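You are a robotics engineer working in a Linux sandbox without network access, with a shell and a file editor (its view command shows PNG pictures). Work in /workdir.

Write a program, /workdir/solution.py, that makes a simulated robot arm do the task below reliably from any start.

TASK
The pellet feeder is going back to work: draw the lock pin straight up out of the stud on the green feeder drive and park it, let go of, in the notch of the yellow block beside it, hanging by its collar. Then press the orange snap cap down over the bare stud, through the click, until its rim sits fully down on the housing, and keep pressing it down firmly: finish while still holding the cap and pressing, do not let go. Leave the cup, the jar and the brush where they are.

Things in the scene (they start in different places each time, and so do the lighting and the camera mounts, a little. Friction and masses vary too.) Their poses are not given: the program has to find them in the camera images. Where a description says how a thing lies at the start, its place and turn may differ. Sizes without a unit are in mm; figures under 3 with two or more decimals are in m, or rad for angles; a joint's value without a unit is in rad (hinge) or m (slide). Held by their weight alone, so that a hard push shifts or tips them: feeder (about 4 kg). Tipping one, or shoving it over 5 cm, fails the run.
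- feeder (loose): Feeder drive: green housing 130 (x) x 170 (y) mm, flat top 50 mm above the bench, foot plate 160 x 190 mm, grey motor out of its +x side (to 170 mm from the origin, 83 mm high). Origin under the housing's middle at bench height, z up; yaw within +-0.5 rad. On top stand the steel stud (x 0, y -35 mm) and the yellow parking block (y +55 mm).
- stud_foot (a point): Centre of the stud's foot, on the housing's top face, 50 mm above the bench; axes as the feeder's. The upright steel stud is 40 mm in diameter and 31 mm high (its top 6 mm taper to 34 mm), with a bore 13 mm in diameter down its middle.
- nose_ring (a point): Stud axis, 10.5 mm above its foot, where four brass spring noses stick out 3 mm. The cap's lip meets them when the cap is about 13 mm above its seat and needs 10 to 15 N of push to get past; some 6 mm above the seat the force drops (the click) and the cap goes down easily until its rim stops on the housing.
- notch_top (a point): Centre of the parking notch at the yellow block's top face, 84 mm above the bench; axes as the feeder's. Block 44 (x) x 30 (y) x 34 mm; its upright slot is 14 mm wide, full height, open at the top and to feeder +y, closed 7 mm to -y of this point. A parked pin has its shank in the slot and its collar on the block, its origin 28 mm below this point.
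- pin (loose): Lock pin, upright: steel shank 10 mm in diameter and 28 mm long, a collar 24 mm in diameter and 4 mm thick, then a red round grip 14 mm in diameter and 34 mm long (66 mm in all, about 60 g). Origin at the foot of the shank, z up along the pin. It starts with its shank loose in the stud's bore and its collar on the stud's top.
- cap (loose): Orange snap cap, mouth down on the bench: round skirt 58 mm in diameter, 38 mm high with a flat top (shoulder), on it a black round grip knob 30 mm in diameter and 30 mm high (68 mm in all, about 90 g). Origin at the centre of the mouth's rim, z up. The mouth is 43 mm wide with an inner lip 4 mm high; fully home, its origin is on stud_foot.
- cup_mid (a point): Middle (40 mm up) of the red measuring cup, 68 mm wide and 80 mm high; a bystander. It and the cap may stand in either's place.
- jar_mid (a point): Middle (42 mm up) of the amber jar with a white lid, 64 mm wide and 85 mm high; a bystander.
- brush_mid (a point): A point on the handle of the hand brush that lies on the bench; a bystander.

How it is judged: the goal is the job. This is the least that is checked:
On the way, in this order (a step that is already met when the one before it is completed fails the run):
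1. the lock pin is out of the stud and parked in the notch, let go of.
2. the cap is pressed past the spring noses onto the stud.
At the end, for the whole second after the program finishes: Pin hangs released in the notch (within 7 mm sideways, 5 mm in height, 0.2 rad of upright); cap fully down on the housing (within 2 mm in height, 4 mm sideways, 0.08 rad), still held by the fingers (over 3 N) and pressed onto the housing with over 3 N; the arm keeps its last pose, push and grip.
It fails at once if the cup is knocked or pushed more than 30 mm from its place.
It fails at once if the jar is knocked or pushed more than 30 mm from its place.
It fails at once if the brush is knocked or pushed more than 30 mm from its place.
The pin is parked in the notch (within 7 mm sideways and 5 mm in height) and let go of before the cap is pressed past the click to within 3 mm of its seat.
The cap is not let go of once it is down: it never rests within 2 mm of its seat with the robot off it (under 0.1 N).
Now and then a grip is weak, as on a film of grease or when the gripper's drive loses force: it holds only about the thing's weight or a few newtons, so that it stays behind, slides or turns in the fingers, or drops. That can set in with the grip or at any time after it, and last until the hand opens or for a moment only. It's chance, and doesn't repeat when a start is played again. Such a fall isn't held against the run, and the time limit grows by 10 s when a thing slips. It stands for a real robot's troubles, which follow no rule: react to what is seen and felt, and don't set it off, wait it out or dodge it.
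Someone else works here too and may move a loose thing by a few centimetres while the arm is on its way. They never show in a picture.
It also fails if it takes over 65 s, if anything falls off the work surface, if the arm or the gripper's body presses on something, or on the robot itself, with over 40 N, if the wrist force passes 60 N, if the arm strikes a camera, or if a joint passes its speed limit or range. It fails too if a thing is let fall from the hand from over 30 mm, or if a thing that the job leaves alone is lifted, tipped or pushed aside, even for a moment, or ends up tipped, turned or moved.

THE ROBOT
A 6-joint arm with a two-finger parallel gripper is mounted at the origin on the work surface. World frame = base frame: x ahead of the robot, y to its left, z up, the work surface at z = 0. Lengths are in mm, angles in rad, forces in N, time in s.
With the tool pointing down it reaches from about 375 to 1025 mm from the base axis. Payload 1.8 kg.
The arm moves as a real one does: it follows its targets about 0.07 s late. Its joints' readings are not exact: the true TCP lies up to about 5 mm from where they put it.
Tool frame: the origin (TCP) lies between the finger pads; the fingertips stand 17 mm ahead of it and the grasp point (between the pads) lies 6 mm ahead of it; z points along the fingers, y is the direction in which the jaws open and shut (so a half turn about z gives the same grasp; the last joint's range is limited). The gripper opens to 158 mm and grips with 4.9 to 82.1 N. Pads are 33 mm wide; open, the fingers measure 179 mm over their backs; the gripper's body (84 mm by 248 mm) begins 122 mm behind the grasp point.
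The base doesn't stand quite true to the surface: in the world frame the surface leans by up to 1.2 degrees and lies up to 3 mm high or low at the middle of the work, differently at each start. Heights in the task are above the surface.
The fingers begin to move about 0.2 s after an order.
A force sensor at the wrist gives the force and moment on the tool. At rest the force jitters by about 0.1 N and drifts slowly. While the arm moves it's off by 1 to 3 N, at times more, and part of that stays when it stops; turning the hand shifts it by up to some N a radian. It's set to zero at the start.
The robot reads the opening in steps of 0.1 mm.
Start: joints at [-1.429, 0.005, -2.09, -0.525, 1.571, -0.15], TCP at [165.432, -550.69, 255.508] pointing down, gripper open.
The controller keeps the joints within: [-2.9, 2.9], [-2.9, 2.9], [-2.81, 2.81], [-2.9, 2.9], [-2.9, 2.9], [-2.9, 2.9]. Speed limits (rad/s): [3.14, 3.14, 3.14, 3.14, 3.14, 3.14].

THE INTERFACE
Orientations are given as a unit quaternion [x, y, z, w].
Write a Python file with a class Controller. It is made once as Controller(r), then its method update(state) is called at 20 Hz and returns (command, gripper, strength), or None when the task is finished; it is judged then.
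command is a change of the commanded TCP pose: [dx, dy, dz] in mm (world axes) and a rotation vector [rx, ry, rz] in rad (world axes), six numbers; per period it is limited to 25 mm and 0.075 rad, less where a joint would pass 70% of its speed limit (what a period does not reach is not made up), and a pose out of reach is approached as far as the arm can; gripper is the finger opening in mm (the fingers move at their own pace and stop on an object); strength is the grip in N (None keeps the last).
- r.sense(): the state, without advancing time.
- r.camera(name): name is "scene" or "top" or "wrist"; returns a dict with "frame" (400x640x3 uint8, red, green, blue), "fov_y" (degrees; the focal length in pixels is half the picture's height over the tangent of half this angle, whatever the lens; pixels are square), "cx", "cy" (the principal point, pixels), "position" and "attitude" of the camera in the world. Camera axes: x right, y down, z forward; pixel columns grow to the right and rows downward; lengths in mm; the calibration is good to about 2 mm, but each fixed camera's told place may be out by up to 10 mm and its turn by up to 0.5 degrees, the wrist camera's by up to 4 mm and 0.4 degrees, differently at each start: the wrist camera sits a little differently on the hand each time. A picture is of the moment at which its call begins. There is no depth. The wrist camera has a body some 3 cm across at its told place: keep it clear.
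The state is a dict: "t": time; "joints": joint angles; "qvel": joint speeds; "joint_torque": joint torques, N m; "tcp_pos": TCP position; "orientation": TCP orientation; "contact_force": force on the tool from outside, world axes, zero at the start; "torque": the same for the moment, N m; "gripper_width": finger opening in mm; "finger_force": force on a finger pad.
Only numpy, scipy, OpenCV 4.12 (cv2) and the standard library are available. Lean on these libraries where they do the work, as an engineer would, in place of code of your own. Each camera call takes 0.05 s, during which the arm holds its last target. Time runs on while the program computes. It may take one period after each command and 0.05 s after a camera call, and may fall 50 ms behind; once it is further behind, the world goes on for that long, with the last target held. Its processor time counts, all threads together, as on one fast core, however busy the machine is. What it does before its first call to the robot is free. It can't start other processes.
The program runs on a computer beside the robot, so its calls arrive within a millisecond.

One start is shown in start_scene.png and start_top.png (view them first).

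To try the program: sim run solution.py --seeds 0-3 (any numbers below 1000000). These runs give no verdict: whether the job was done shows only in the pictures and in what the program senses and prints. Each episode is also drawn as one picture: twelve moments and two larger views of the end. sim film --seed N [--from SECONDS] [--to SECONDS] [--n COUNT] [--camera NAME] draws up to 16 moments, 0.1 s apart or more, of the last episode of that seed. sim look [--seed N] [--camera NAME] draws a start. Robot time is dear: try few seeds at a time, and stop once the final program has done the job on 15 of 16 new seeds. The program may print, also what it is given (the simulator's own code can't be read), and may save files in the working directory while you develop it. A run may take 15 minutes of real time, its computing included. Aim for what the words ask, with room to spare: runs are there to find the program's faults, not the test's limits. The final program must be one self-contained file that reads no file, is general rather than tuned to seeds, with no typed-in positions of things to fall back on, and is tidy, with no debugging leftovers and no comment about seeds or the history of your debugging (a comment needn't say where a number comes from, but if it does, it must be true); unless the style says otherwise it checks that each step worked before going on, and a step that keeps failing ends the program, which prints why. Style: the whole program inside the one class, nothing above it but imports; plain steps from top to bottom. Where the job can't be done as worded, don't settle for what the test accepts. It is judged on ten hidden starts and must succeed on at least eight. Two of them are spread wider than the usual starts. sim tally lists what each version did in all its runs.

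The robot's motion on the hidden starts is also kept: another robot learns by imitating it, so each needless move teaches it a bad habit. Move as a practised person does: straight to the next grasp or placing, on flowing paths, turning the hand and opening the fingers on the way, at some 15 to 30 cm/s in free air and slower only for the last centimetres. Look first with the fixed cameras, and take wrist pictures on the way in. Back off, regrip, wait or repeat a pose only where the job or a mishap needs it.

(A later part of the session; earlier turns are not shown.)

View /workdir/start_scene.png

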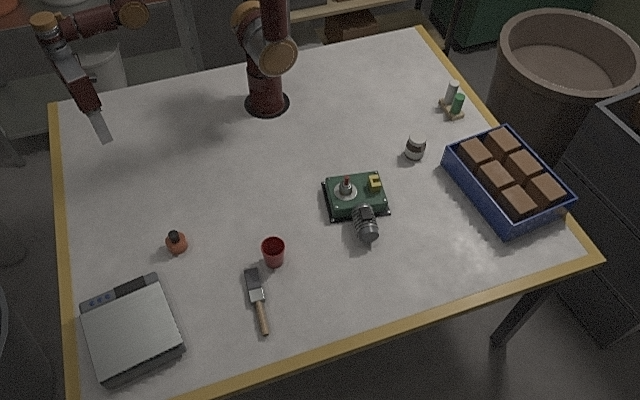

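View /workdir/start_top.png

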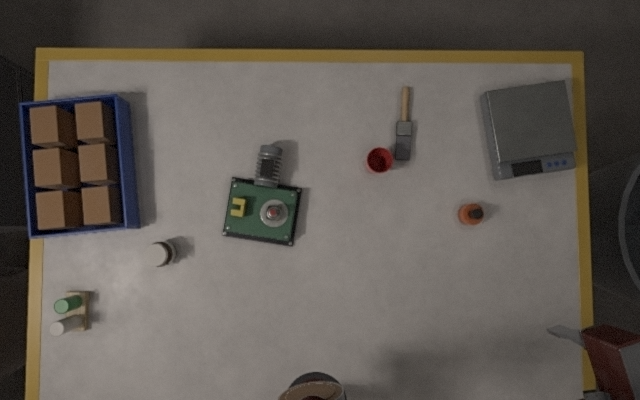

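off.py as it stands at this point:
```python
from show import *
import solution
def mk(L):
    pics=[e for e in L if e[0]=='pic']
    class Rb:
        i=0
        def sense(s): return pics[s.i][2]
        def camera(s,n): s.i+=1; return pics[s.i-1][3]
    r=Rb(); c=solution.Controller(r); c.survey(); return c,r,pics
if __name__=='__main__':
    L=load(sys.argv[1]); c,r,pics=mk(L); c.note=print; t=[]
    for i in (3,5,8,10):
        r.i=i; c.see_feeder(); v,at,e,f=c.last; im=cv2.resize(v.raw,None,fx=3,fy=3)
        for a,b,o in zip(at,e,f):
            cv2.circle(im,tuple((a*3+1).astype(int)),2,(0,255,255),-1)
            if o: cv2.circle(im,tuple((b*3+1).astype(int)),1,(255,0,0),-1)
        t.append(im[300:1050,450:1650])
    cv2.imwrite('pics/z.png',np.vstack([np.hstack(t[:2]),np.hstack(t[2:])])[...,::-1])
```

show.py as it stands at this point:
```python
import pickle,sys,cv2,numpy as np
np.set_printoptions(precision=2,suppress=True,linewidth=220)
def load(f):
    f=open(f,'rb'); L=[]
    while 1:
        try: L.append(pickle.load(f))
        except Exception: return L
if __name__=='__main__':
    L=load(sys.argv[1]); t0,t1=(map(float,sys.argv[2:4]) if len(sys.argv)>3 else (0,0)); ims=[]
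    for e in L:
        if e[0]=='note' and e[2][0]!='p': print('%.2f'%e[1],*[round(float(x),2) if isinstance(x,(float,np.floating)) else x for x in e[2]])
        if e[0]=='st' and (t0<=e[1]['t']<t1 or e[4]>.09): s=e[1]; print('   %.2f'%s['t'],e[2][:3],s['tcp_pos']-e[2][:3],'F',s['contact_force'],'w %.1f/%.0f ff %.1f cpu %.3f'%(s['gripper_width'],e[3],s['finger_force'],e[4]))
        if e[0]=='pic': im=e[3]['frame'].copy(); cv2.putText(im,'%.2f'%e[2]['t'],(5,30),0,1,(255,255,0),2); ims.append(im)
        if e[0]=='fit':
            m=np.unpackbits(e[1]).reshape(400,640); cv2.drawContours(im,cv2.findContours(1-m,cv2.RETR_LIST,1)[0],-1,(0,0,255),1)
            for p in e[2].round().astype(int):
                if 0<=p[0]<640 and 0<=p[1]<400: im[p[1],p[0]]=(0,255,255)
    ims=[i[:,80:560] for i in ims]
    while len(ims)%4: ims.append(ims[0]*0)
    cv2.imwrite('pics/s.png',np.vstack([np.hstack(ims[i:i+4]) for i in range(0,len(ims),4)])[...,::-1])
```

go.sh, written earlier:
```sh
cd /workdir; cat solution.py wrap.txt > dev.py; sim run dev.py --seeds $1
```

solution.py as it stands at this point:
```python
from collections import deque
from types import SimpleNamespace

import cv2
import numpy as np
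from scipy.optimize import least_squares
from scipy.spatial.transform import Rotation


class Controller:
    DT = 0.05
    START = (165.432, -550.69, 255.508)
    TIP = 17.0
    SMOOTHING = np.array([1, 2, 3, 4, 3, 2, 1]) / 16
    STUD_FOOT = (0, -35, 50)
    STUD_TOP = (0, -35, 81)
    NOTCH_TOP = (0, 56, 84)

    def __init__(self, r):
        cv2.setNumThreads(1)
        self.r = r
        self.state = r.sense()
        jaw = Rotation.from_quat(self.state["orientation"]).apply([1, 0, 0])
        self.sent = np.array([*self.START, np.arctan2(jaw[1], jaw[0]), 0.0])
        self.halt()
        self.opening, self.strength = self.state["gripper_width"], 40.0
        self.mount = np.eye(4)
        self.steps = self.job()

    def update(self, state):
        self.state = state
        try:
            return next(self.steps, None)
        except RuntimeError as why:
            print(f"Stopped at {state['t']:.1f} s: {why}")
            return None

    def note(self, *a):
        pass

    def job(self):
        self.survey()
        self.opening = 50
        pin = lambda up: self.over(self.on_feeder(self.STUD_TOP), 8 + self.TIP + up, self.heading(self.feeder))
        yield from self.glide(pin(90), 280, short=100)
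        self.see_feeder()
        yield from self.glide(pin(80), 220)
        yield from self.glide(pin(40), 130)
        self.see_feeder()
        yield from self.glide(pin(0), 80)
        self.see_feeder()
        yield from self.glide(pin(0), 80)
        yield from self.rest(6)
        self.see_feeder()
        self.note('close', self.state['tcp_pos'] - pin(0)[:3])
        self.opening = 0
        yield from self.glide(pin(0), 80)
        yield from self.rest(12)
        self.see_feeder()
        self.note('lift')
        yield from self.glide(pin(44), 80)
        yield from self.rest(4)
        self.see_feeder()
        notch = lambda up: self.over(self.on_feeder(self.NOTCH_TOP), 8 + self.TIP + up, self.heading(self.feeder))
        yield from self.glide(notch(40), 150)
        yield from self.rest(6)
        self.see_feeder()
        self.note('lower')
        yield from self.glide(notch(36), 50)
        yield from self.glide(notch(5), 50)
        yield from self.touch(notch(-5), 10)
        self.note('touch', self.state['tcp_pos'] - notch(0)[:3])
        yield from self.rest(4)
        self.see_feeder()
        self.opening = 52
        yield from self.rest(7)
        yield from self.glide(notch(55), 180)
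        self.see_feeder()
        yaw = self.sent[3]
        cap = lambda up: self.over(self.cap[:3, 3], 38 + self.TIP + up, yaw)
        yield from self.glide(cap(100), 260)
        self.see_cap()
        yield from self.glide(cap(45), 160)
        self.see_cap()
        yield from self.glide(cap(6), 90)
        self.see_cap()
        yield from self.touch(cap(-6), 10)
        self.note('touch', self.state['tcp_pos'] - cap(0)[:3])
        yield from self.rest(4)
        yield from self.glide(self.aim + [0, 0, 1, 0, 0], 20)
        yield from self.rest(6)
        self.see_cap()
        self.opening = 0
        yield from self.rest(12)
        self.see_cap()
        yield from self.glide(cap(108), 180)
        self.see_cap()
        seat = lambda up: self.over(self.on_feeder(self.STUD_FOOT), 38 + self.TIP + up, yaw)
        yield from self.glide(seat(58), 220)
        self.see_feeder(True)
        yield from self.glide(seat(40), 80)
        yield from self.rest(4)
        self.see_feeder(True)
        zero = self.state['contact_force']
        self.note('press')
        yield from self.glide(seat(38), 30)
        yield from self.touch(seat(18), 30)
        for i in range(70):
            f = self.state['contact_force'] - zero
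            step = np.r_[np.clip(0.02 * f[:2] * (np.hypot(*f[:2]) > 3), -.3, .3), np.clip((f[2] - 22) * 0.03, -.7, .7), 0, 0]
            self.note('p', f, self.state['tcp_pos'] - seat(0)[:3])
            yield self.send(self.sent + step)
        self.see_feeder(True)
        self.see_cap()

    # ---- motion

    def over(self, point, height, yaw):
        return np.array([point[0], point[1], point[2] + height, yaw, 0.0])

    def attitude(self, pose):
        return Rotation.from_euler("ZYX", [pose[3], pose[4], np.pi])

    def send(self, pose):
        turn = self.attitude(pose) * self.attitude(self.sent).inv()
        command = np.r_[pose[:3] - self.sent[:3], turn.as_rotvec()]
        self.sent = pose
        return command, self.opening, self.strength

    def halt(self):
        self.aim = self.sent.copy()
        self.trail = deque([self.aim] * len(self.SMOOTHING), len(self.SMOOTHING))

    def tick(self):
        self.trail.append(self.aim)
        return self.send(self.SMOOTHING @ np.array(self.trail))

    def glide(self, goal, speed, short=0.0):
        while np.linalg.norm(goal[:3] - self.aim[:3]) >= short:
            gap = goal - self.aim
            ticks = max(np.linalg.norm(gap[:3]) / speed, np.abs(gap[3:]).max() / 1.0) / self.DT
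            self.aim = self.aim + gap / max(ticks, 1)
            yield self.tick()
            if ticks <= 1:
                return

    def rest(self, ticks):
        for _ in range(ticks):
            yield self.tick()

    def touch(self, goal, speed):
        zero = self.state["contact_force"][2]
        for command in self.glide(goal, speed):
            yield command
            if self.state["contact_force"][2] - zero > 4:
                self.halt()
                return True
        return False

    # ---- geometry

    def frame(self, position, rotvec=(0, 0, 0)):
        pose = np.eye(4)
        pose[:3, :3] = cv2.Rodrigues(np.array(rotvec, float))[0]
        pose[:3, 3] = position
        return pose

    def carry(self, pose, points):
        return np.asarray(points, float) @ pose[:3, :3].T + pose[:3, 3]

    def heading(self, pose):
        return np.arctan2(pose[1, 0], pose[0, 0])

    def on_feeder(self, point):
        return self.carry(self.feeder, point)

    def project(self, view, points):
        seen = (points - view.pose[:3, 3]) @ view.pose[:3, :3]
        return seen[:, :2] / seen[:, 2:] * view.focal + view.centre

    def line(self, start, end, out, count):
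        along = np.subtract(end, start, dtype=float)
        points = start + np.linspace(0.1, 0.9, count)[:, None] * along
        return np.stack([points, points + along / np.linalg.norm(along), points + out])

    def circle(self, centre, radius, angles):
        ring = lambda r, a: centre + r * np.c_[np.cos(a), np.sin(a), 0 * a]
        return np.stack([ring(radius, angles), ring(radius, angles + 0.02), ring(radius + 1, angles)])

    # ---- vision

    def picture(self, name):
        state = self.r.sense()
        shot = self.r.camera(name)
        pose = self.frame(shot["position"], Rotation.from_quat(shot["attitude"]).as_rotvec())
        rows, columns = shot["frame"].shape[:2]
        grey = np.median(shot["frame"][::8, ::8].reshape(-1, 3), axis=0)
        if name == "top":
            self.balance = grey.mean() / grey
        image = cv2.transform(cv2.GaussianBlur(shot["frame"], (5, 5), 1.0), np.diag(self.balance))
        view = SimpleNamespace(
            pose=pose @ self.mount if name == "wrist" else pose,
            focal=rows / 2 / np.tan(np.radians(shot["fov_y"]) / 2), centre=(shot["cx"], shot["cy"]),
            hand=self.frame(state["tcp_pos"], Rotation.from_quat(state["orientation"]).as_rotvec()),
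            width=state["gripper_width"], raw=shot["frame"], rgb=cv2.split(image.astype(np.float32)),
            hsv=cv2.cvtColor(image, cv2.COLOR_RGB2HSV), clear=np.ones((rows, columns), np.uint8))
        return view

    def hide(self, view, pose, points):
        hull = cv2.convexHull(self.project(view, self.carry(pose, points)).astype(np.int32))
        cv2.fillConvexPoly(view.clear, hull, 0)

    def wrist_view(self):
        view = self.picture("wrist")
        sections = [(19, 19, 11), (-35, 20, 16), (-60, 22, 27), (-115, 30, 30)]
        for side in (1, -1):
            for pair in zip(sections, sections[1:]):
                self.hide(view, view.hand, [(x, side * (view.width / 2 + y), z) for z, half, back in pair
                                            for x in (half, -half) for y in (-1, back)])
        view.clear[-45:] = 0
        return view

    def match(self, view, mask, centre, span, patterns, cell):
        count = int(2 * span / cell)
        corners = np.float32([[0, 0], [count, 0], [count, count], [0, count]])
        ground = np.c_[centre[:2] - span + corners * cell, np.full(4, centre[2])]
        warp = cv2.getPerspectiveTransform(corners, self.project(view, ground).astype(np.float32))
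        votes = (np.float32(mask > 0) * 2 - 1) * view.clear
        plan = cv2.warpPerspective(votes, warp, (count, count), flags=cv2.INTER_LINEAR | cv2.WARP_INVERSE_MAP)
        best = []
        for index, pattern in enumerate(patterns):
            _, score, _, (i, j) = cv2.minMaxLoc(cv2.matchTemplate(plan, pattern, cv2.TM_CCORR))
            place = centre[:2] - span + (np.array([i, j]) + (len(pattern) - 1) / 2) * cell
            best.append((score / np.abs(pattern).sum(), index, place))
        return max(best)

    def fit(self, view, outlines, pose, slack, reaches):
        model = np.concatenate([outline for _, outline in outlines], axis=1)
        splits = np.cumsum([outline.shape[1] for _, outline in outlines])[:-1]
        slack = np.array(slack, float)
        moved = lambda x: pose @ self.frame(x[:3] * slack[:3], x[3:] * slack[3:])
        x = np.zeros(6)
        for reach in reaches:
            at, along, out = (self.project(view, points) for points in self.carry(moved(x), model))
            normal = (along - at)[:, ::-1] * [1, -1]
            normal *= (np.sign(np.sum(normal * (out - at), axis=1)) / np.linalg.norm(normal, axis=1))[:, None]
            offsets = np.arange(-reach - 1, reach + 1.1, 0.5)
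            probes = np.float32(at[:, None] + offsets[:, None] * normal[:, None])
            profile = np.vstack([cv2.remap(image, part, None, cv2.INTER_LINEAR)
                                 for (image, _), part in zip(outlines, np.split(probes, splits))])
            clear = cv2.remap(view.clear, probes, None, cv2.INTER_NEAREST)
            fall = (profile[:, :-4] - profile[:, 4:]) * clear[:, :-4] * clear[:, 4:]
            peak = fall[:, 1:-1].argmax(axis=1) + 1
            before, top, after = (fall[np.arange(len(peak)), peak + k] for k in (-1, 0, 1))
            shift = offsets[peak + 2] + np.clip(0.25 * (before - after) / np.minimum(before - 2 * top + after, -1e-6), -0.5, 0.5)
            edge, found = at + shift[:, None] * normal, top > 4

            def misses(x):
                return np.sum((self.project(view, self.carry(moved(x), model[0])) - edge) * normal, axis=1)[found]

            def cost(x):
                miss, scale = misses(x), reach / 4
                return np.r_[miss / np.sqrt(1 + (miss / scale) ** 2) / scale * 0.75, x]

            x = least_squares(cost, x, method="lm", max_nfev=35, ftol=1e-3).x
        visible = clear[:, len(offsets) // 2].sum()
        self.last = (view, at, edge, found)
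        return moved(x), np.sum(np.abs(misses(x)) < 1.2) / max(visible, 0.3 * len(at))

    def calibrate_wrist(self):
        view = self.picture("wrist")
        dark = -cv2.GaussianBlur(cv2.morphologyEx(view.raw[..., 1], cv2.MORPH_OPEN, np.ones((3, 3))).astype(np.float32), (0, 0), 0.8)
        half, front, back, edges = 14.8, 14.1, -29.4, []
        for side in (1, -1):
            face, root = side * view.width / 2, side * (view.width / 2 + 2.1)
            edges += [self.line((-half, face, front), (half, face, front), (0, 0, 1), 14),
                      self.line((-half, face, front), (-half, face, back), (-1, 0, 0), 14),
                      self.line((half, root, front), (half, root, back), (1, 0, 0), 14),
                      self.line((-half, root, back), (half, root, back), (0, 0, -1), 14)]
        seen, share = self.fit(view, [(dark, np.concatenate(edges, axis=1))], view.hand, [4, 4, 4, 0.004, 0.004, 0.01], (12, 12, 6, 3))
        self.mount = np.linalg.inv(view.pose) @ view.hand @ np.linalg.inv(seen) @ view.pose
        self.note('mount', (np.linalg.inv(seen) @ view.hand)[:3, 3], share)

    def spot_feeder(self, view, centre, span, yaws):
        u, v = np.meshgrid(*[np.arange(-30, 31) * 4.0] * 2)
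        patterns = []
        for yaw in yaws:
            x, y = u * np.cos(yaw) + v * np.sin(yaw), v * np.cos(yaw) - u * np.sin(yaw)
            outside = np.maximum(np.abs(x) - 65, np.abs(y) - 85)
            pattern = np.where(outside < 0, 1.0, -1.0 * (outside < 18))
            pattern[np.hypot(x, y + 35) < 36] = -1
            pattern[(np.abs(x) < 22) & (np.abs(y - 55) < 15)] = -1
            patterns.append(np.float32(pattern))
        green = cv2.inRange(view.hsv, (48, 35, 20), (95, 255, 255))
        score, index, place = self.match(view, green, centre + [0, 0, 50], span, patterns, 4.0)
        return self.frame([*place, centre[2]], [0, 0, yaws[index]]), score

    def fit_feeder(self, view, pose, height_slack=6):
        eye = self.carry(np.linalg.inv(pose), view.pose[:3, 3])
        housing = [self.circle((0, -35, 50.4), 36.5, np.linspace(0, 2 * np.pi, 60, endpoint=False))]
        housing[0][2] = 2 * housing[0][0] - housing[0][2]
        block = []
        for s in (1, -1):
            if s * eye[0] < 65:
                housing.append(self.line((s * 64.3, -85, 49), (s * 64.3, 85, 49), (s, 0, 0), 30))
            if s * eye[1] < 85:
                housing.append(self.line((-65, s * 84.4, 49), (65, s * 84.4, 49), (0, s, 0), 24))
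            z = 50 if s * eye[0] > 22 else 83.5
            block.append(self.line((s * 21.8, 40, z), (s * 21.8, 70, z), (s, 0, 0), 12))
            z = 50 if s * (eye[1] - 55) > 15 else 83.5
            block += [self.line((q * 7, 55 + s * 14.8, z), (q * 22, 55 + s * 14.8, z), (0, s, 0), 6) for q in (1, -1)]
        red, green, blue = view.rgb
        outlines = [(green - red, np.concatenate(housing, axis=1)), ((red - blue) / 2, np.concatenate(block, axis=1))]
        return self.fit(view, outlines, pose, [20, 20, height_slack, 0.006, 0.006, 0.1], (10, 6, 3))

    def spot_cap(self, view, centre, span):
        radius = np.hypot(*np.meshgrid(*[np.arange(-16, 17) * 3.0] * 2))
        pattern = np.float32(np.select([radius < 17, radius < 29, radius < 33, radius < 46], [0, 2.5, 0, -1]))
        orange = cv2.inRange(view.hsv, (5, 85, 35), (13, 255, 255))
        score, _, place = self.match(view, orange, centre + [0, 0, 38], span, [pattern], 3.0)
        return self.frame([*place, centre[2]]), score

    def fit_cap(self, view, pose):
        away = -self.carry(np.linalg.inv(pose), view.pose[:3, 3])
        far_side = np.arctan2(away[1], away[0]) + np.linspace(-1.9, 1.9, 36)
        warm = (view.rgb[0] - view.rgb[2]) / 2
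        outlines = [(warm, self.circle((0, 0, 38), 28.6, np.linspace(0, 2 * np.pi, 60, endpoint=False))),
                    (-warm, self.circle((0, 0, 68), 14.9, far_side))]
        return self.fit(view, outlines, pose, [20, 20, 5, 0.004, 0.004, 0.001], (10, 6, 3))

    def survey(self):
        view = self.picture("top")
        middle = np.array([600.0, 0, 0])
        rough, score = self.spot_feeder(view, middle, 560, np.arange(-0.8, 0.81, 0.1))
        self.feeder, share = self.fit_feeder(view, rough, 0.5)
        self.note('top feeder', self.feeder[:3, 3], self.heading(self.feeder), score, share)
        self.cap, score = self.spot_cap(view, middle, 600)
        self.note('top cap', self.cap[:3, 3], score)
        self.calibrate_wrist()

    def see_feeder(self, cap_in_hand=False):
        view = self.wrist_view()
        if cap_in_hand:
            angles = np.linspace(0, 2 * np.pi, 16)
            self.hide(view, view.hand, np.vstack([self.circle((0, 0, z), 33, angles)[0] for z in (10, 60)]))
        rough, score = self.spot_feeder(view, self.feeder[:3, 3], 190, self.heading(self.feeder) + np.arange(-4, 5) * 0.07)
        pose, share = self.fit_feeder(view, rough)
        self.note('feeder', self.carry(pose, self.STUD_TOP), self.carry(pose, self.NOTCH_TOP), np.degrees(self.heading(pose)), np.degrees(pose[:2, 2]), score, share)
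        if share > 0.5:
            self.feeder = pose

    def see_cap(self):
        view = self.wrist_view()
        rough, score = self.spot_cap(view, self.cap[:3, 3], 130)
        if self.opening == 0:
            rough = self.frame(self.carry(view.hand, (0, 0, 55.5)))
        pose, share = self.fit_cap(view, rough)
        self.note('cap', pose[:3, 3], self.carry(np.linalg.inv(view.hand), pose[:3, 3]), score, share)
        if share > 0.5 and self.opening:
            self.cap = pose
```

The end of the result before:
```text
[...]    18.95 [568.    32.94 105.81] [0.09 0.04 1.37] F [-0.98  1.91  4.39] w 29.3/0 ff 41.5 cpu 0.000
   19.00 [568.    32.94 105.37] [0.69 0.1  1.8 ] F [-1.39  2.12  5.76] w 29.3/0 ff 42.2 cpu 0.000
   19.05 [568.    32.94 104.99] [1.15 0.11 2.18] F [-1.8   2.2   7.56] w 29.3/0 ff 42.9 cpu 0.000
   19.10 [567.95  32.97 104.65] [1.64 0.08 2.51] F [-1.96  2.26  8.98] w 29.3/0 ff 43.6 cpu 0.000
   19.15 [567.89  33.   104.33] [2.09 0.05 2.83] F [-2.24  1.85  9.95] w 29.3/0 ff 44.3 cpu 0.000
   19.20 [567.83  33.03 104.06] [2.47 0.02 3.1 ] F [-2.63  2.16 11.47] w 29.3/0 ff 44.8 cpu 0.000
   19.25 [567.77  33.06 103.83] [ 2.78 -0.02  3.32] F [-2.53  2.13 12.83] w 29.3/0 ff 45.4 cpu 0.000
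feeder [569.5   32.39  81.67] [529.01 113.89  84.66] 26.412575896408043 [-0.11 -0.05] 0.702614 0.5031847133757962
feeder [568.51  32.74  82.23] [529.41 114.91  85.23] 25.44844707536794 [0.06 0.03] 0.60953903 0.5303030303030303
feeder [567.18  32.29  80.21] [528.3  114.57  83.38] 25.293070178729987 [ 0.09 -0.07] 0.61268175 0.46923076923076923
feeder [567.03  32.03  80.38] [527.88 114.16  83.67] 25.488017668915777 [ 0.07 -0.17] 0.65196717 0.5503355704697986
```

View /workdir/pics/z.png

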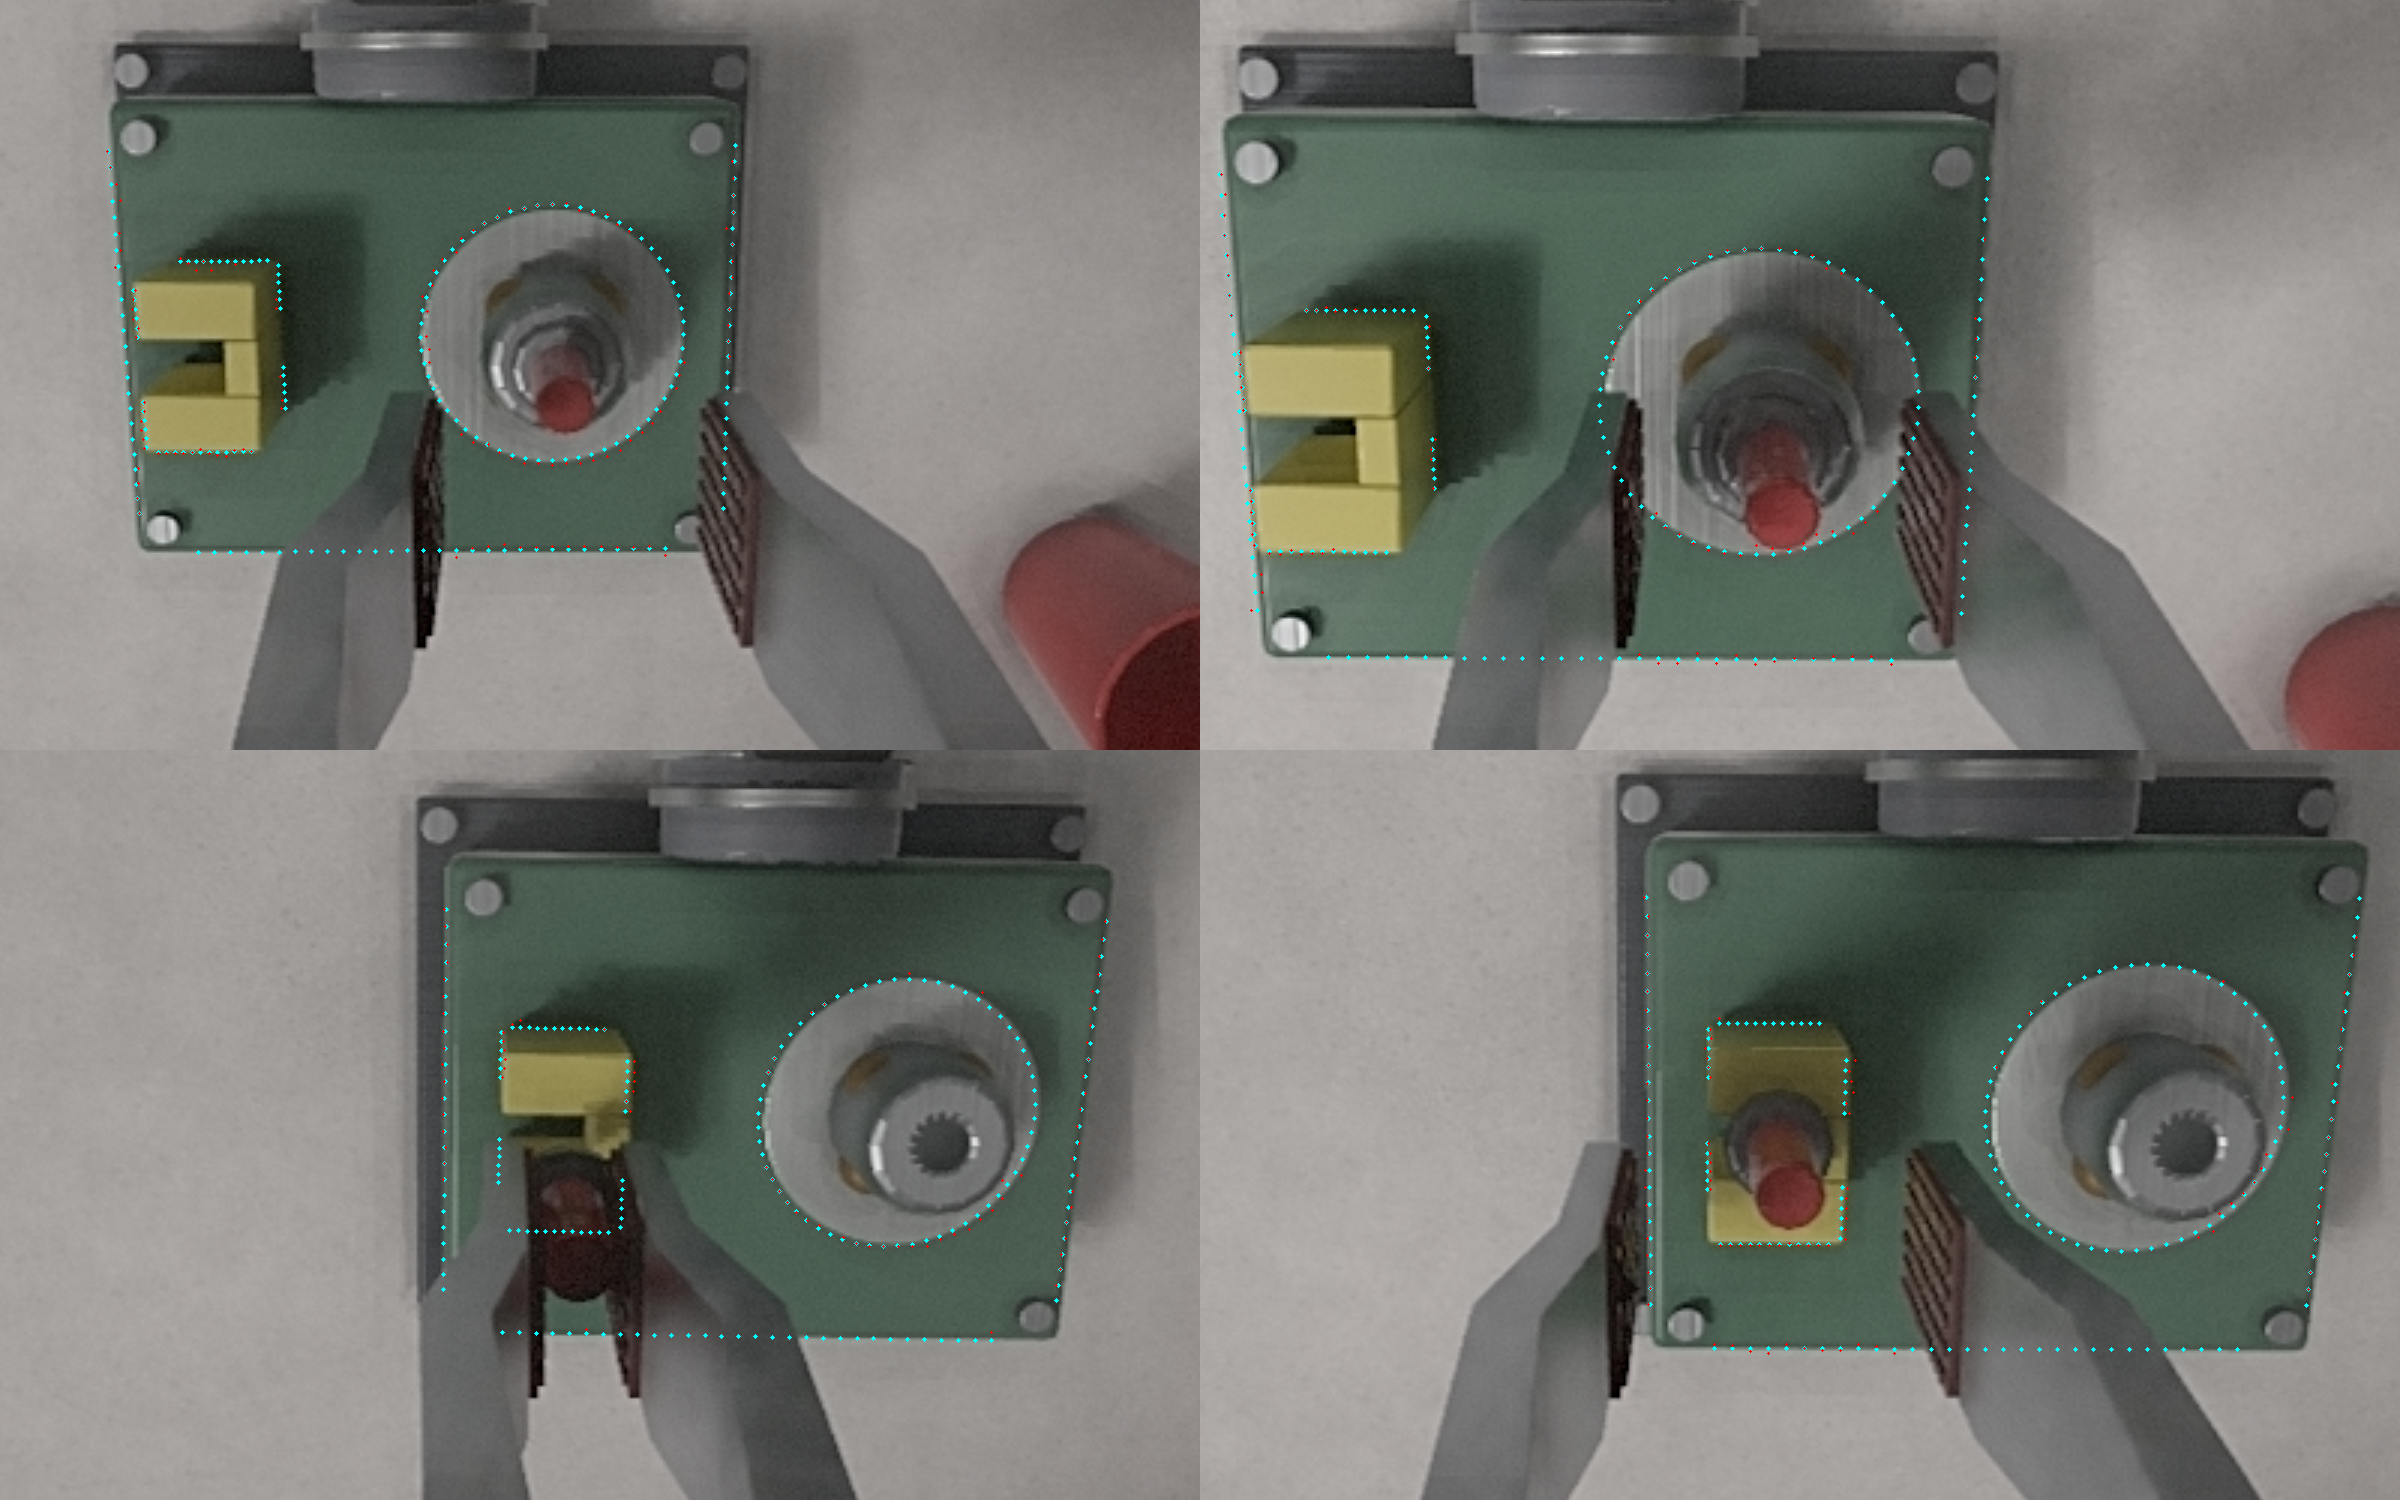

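```bash
cd /workdir; python3 - <<'E'
s=open('solution.py').read()
a=s.index("    def fit(self"); b=s.index("    def calibrate_wrist")
s=s[:a]+'''    def fit(self, view, outlines, pose, slack, reaches):
        model = np.concatenate([outline for _, outline in outlines], axis=1)
        splits = np.cumsum([outline.shape[1] for _, outline in outlines])[:-1]
        slack = np.array(slack, float)

        def moved(x):
            return pose @ self.frame(x[:3] * slack[:3], x[3:] * slack[3:])

        def misses(x):
            return np.sum((self.project(view, self.carry(moved(x), model[0])) - edge) * normal, axis=1)[found]

        def cost(x):
            miss = misses(x) / (reach / 3)
            return np.r_[1.5 * miss / np.sqrt(1 + miss ** 2), x]

        x = np.zeros(6)
        for reach in (*reaches, 2):
            at, along, out = (self.project(view, points) for points in self.carry(moved(x), model))
            normal = (along - at)[:, ::-1] * [1, -1]
            normal *= (np.sign(np.sum(normal * (out - at), axis=1)) / np.linalg.norm(normal, axis=1))[:, None]
            gap = 4 if reach == 2 else 8
            offsets = np.arange(-reach, reach + 0.1, 0.5)
            probes = np.float32(at[:, None] + np.arange(-reach - gap / 4, reach + gap / 4 + 0.1, 0.5)[:, None] * normal[:, None])
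            clear = cv2.remap(view.clear, probes, None, cv2.INTER_NEAREST)
            if reach == 2:
                profile = cv2.remap(view.grey, probes, None, cv2.INTER_LINEAR)
                fall = np.abs(profile[:, :-gap] - profile[:, gap:])
            else:
                profile = np.vstack([cv2.remap(image, part, None, cv2.INTER_LINEAR)
                                     for (image, _), part in zip(outlines, np.split(probes, splits))])
                fall = profile[:, :-gap] - profile[:, gap:]
            fall *= clear[:, :-gap] * clear[:, gap:]
            weight = np.maximum(fall - 0.75 * fall.max(axis=1, keepdims=True), 0) + 1e-9
            weight *= np.abs(offsets - offsets[fall.argmax(axis=1), None]) <= 2
            edge = at + (weight @ offsets / weight.sum(axis=1))[:, None] * normal
            found = fall.max(axis=1) > 4
            x = least_squares(cost, x, method="lm", max_nfev=35, ftol=1e-3).x
            if reach == reaches[-1]:
                share = np.sum(np.abs(misses(x)) < 2) / max(clear.min(axis=1).sum(), 0.3 * len(at))
        self.last = (view, at, edge, found, np.median(np.abs(misses(x))))
        return moved(x), share

'''+s[b:]
s=s.replace('''hsv=cv2.cvtColor(image''','''grey=cv2.GaussianBlur(np.float32(cv2.cvtColor(shot["frame"], cv2.COLOR_RGB2GRAY)), (3, 3), 0.7),
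            hsv=cv2.cvtColor(image''')
s=s.replace("if s * eye[0] < 65:","if s * eye[0] < 105:").replace("if s * eye[1] < 85:","if s * eye[1] < 125:")
s=s.replace("[(19, 19, 11), (-35, 20, 16), (-60, 22, 27), (-115, 30, 30)]","[(17, 17, 9), (-30, 17, 11), (-55, 18, 19), (-115, 18, 19)]").replace("for y in (-1, back)","for y in (0, back)").replace("view.clear[-45:]","view.clear[-42:]")
s=s.replace("(10, 6, 3)","(10, 5)").replace("(12, 12, 6, 3)","(12, 12, 5)")
open('solution.py','w').write(s)
E
cat > cal3.py <<'E'
from off import *
L=load(sys.argv[1]); c,r,pics=mk(L); c.note=lambda *a:print(*a,c.last[4])
for i in range(2,11): r.i=i; c.see_feeder()
for i in range(11,14): r.i=i; c.opening=50; c.see_cap()
for i in range(14,17): r.i=i; c.opening=0; c.see_cap()
for i in range(17,20): r.i=i; c.see_feeder(True)
r.i=1; c.mount=np.eye(4); c.calibrate_wrist()
E
python3 cal3.py $(ls -t d/run*|head -1);python3 off.py $(ls -t d/run*|head -1) >/dev/null
```

```text
feeder [569.83  31.33  80.84] [531.34 113.78  84.09] 25.027494222465286 [ 0.16 -0.1 ] 0.79460686 0.8780487804878049 0.5330135101619912
feeder [568.81  32.42  81.46] [529.6  114.54  84.31] 25.523316029112696 [-0.11  0.05] 0.7345322 0.91005291005291 0.29392947029654326
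feeder [568.89  32.48  81.59] [529.42 114.48  84.39] 25.70066203628649 [-0.05  0.12] 0.706809 0.9204545454545454 0.389211111562366
feeder [568.87  32.31  81.94] [529.54 114.37  84.86] 25.600131130117767 [-0.2  -0.04] 0.69702893 0.9588235294117647 0.39368004528668005
feeder [568.19  31.54  81.13] [529.58 113.92  84.55] 25.104586651124357 [-0.04 -0.31] 0.67055655 0.9261363636363636 0.3056132620594009
feeder [568.48  32.03  84.2 ] [529.98 114.52  86.08] 25.00808701719961 [-0.63  0.48] 0.6776863 0.9444444444444444 0.28708384486303373
feeder [569.2   32.8   83.45] [529.75 114.74  87.91] 25.70721470626026 [ 0.35 -0.85] 0.7092103 0.8448275862068966 0.3359267331062712
feeder [568.59  33.09  82.52] [529.08 115.06  85.81] 25.73229269513737 [ 0.06 -0.17] 0.698972 0.8780487804878049 0.34854318919501676
feeder [568.83  32.98  82.9 ] [529.56 115.04  86.59] 25.570816793636304 [ 0.11 -0.43] 0.7226957 1.0057471264367817 0.36791285686143926
cap [ 523.18 -269.85    1.15] [-17.23  62.9  154.36] 0.43881994 0.9272727272727272 0.3800965211678173
cap [ 522.69 -271.04   -2.46] [  0.6   11.43 128.57] 0.5085735 1.0333333333333334 0.3213404333947907
cap [ 522.16 -271.06   -3.39] [-1.53 -1.19 77.97] 0.4257767 1.0649350649350648 0.3099461235219253
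cap [ 523.65 -272.41   -2.77] [-1.34 -0.33 60.35] 0.4162164 0.8904109589041096 0.3387894486470988
cap [ 525.04 -273.04    0.35] [-0.44 -0.11 57.77] 0.29769528 0.825 0.5282087246399638
cap [ 519.93 -268.77   64.19] [-0.01  0.01 57.32] 0.27276668 0.7073170731707317 0.7356619995640847
feeder [569.22  31.62  82.86] [530.23 113.85  85.44] 25.38732471354051 [0.52 0.54] 0.7495757 0.8956043956043956 0.4439810695889294
feeder [568.53  32.02  84.18] [530.09 114.54  86.08] 24.974721877811437 [-0.45  0.55] 0.5771196 0.9246575342465754 0.22040171868292263
feeder [568.33  32.43  81.96] [529.19 114.58  84.8 ] 25.475391972415014 [-0.04  0.09] 0.5656029 1.007462686567164 0.28389140002012175
mount [0.11 2.37 0.42] 1.0 0.21321014066953947
Traceback (most recent call last):
  File "/workdir/off.py", line 13, in <module>
    r.i=i; c.see_feeder(); v,at,e,f=c.last; im=cv2.resize(v.raw,None,fx=3,fy=3)
                           ^^^^^^^^
ValueError: too many values to unpack (expected 4)
```

```bash
cd /workdir; sed -i 's/for i in range(70)/for i in range(45)/; s/(f\[2\] - 22) \* 0.03, -.7, .7/(f[2] - 22) * 0.07, -1.2, 1.2/; s/0.02 \* f\[:2\]/0.04 * f[:2]/' solution.py; bash go.sh 2-9 | tee o.txt; for f in $(grep -o 'd/run.*pkl' o.txt); do echo $f; python3 show.py $f | grep -E 'top|mount|touch|close|cap'; done
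```

```text
seed 2: ran (21.2 s)
  peaks (forces smoothed over 0.04 s; joint_speed as a share of its limit): {'wrist_N': 28.38, 'joint_speed': 0.25}; upsets: ['cap was moved 19 mm at 10.8 s']
  printed:
    d/run_221900233_7466.pkl
seed 3: ran (19.45 s)
  peaks (forces smoothed over 0.04 s; joint_speed as a share of its limit): {'wrist_N': 56.89, 'joint_speed': 0.27}; upsets: ['cap was moved 25 mm at 1.7 s']
  printed:
    d/run_221900310_7469.pkl
seed 4: ran (21.75 s)
  peaks (forces smoothed over 0.04 s; joint_speed as a share of its limit): {'wrist_N': 19.65, 'joint_speed': 0.25}
  printed:
    d/run_221900339_7468.pkl
seed 5: ran (19.9 s)
  peaks (forces smoothed over 0.04 s; joint_speed as a share of its limit): {'wrist_N': 20.72, 'joint_speed': 0.19}
  printed:
    d/run_221900362_7467.pkl
seed 6: ran (19.8 s)
  peaks (forces smoothed over 0.04 s; joint_speed as a share of its limit): {'wrist_N': 21.2, 'joint_speed': 0.2}
  printed:
    d/run_221917458_11648.pkl
seed 7: ran (20.6 s)
  peaks (forces smoothed over 0.04 s; joint_speed as a share of its limit): {'wrist_N': 25.19, 'joint_speed': 0.19}
  printed:
    d/run_221917721_11651.pkl
seed 8: ran (19.8 s)
  peaks (forces smoothed over 0.04 s; joint_speed as a share of its limit): {'wrist_N': 20.7, 'joint_speed': 0.2}; upsets: ['cap was moved 16 mm at 10.1 s']
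  printed:
    d/run_221918846_11786.pkl
seed 9: ran (21.15 s)
  peaks (forces smoothed over 0.04 s; joint_speed as a share of its limit): {'wrist_N': 28.45, 'joint_speed': 0.21}; upsets: ['cap was moved 22 mm at 11.0 s']
  printed:
    d/run_221921998_12453.pkl
seed 2 drawn, picture: /workdir/pics/film_19_2.png
seed 3 drawn, picture: /workdir/pics/film_19_3.png
seed 4 drawn, picture: /workdir/pics/film_19_4.png
seed 5 drawn, picture: /workdir/pics/film_19_5.png
seed 6 drawn, picture: /workdir/pics/film_19_6.png
seed 7 drawn, picture: /workdir/pics/film_19_7.png
seed 8 drawn, picture: /workdir/pics/film_19_8.png
seed 9 drawn, picture: /workdir/pics/film_19_9.png
8 run
d/run_221900233_7466.pkl
0.00 top feeder [461.5  185.08   0.12] -0.4 0.79 0.85
0.00 top cap [ 699. -117.    0.] 0.8
0.00 mount [ 1.4  -1.18 -0.78] 1.0
4.30 close [ 0.22 -0.09  0.  ]
8.50 touch [ 1.55  0.5  -0.4 ]
11.15 cap [ 702.85 -102.54   -5.91] [ 36.1   12.88 161.31] 0.79 1.0
11.60 cap [ 702.87 -101.57   -4.15] [ -3.26 -11.68 130.45] 0.65 1.11
12.10 cap [ 701.19 -100.91   -6.4 ] [-3.02 -0.88 79.14] 0.54 0.99
12.65 touch [ 2.93 -0.51  7.17]
13.20 cap [ 702.73 -101.11   -3.85] [-2.05  0.41 59.53] 0.47 0.89
13.85 cap [ 704.98 -101.55    0.42] [-0.36  0.24 55.79] 0.31 0.8
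14.50 cap [698.9  -99.93  63.43] [ 0.31 -0.05 55.76] 0.29 0.75
19.80 cap [442.8  152.8   53.59] [-0.73 -0.45 54.97] 0.0 0.8
d/run_221900310_7469.pkl
0.00 top feeder [410.41 115.28   0.28] 0.09 0.78 0.86
0.00 top cap [ 522. -186.    0.] 0.73
0.00 mount [-1.47 -0.33  1.5 ] 1.0
4.10 close [0.02 0.35 0.29]
7.50 touch [15.51  2.87 22.41]
9.95 cap [ 511.51 -158.33   -7.14] [  6.06  25.86 160.32] 0.67 0.96
10.45 cap [ 511.07 -157.77  -11.94] [ -6.02 -17.43 134.03] 0.59 1.0
11.00 cap [ 510.99 -157.91   -9.48] [-1.48 -3.07 77.11] 0.49 0.86
11.25 touch [ 1.84 -1.03  7.27]
11.80 cap [ 515.13 -158.39   -4.27] [-1.2  -1.9  57.37] 0.31 0.81
12.45 cap [ 516.82 -158.02   -0.34] [-0.57 -0.97 53.7 ] 0.3 0.65
13.15 cap [ 510.07 -156.27   68.28] [-0.47  0.31 55.94] 0.31 0.72
18.05 cap [417.    89.55  48.77] [ 0.28 -0.57 54.32] 0.11 0.72
d/run_221900339_7468.pkl
0.00 top feeder [613.14 216.35  -0.05] -0.44 0.7 0.71
0.00 top cap [ 411. -117.    0.] 0.61
0.00 mount [-2.24 -0.35 -3.28] 0.99
4.70 close [-0.28  0.32 -0.23]
9.05 touch [ 1.23  0.4  -1.38]
11.80 cap [ 420.19 -119.96    4.38] [  1.54  53.37 155.5 ] 0.56 0.94
12.20 cap [ 419.63 -120.67    2.  ] [  0.08   1.02 137.99] 0.51 1.02
12.75 cap [ 419.22 -120.63    1.15] [-4.82  1.41 82.07] 0.42 1.21
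13.25 touch [ 1.56 -0.7   5.66]
13.80 cap [ 420.06 -121.59    1.66] [-1.58  0.37 59.98] 0.4 0.95
14.45 cap [ 420.71 -120.79    2.25] [-2.54  0.52 60.01] 0.29 0.8
15.10 cap [ 414.12 -118.16   67.49] [-1.56  0.5  59.29] 0.26 0.83
20.35 cap [610.79 187.18  54.37] [ 0.17  0.03 55.09] 0.03 0.78
d/run_221900362_7467.pkl
0.00 top feeder [620.69  21.14  -0.13] -0.24 0.76 0.88
0.00 top cap [ 573. -231.    0.] 0.58
0.00 mount [-4.14 -1.34 -1.87] 1.0
4.15 close [-0.75  0.03 -1.21]
8.40 touch [ 1.36  0.16 -0.92]
10.65 cap [ 581.09 -235.16   -7.  ] [ 11.65  49.72 164.89] 0.56 1.03
11.10 cap [ 580.79 -235.11   -8.37] [  0.54  -0.92 136.43] 0.64 1.05
11.60 cap [ 579.9  -235.21   -9.74] [-2.65 -0.36 82.02] 0.5 1.13
12.00 touch [ 2.26 -0.1   6.98]
12.55 cap [ 580.91 -235.27   -8.85] [-1.73  0.17 61.03] 0.47 0.95
13.20 cap [ 583.29 -236.36   -4.12] [ 0.34  0.62 56.63] 0.29 0.93
13.85 cap [ 578.09 -233.41   60.9 ] [ 1.07  0.56 56.07] 0.27 0.82
18.50 cap [620.86 -12.86  52.35] [ 1.2  -0.12 54.15] 0.11 1.08
d/run_221917458_11648.pkl
0.00 top feeder [566.74  47.87   0.26] -0.13 0.84 0.93
0.00 top cap [ 675. -177.    0.] 0.39
0.00 mount [-1.09 -1.45  2.55] 1.0
4.10 close [-1.48 -0.5  -2.2 ]
8.40 touch [ 0.02  0.13 -2.92]
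10.60 cap [ 675.44 -173.92   -5.84] [ 18.98  39.18 163.81] 0.69 1.03
11.05 cap [ 676.11 -173.08   -3.26] [ -1.12  -4.12 129.63] 0.67 0.96
11.55 cap [ 676.03 -173.22   -2.77] [-0.59 -3.01 75.72] 0.5 0.95
11.85 touch [-0.24 -0.29  4.83]
12.40 cap [ 676.4  -173.28   -2.07] [-0.54 -0.18 59.41] 0.5 0.86
13.05 cap [ 676.2  -173.53   -1.91] [-0.66  0.52 59.47] 0.32 0.75
13.70 cap [ 671.85 -170.85   67.05] [ 0.9   0.12 57.17] 0.32 0.8
18.40 cap [570.84  17.22  52.85] [ 0.33 -0.1  56.91] 0.11 0.83
d/run_221917721_11651.pkl
0.00 top feeder [671.18 131.85   0.  ] -0.25 0.76 0.82
0.00 top cap [ 618. -135.    0.] 0.75
0.00 mount [-0.97  0.52  0.76] 0.99
4.55 close [-0.31  0.51 -0.46]
8.85 touch [ 0.47  0.38 -2.29]
11.15 cap [ 623.72 -131.7    -3.08] [  8.18  43.6  161.24] 0.69 0.89
11.60 cap [ 623.51 -132.35   -1.96] [  1.98  -3.49 128.76] 0.71 0.94
12.10 cap [ 622.99 -131.82   -4.27] [-1.68 -1.95 80.07] 0.5 0.91
12.65 touch [ 1.65 -0.74  6.68]
13.20 cap [ 623.98 -131.77   -3.72] [-1.67 -0.55 61.05] 0.4 0.79
13.85 cap [ 626.19 -132.25    0.97] [ 0.19 -0.25 56.63] 0.33 0.6
14.50 cap [ 620.62 -130.59   65.56] [ 1.07  0.04 56.22] 0.33 0.78
19.20 cap [667.81 100.12  55.46] [ 0.93  0.03 56.39] 0.11 0.85
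d/run_221918846_11786.pkl
0.00 top feeder [546.83  12.36   0.3 ] -0.29 0.78 0.89
0.00 top cap [ 504. -228.    0.] 0.7
0.00 mount [-0.36  0.76  0.7 ] 1.0
3.95 close [-0.05 -0.36 -0.26]
8.25 touch [ 0.06 -0.24 -2.92]
10.45 cap [ 516.18 -212.28   -0.64] [ 15.66  35.69 156.66] 0.58 1.07
10.90 cap [ 516.55 -211.43   -1.89] [ -0.13 -13.11 131.9 ] 0.62 1.11
11.40 cap [ 515.5  -211.11   -3.62] [-2.7  -2.3  82.47] 0.5 1.05
11.95 touch [ 2.1  -1.02  6.05]
12.50 cap [ 517.2  -212.54   -1.39] [-0.83  0.31 58.66] 0.5 0.92
13.15 cap [ 519.01 -211.99    1.64] [-0.09 -0.07 56.09] 0.32 0.88
13.80 cap [ 513.44 -208.98   65.77] [ 0.56  0.25 55.97] 0.3 0.86
18.40 cap [541.62 -16.06  52.13] [-0.08  0.09 55.29] 0.11 0.95
d/run_221921998_12453.pkl
0.00 top feeder [559.2  119.63   0.1 ] 0.26 0.8 0.94
0.00 top cap [ 660. -249.    0.] 0.56
0.00 mount [-1.69 -2.04  0.88] 1.0
4.30 close [1.33 0.01 1.25]
8.60 touch [ 0.63  0.39 -2.27]
11.30 cap [ 633.08 -268.28   -9.14] [-31.79  65.18 165.35] 0.28 1.16
11.85 cap [ 633.97 -265.2    -5.42] [ -9.89   1.22 119.58] 0.38 1.06
12.30 cap [ 634.12 -265.46   -4.85] [ 0.95 -2.56 79.09] 0.33 1.0
12.60 touch [-0.17 -2.82  7.2 ]
13.15 cap [ 636.51 -265.78   -3.82] [ 1.11 -2.79 61.23] 0.25 1.0
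13.80 cap [ 638.53 -268.17   -0.84] [ 1.79  0.12 58.68] 0.3 0.9
14.45 cap [ 634.8  -265.24   64.54] [ 3.39  0.24 55.96] 0.29 0.88
19.75 cap [563.92  83.66  50.39] [ 3.22 -0.76 55.88] 0.08 0.98
```

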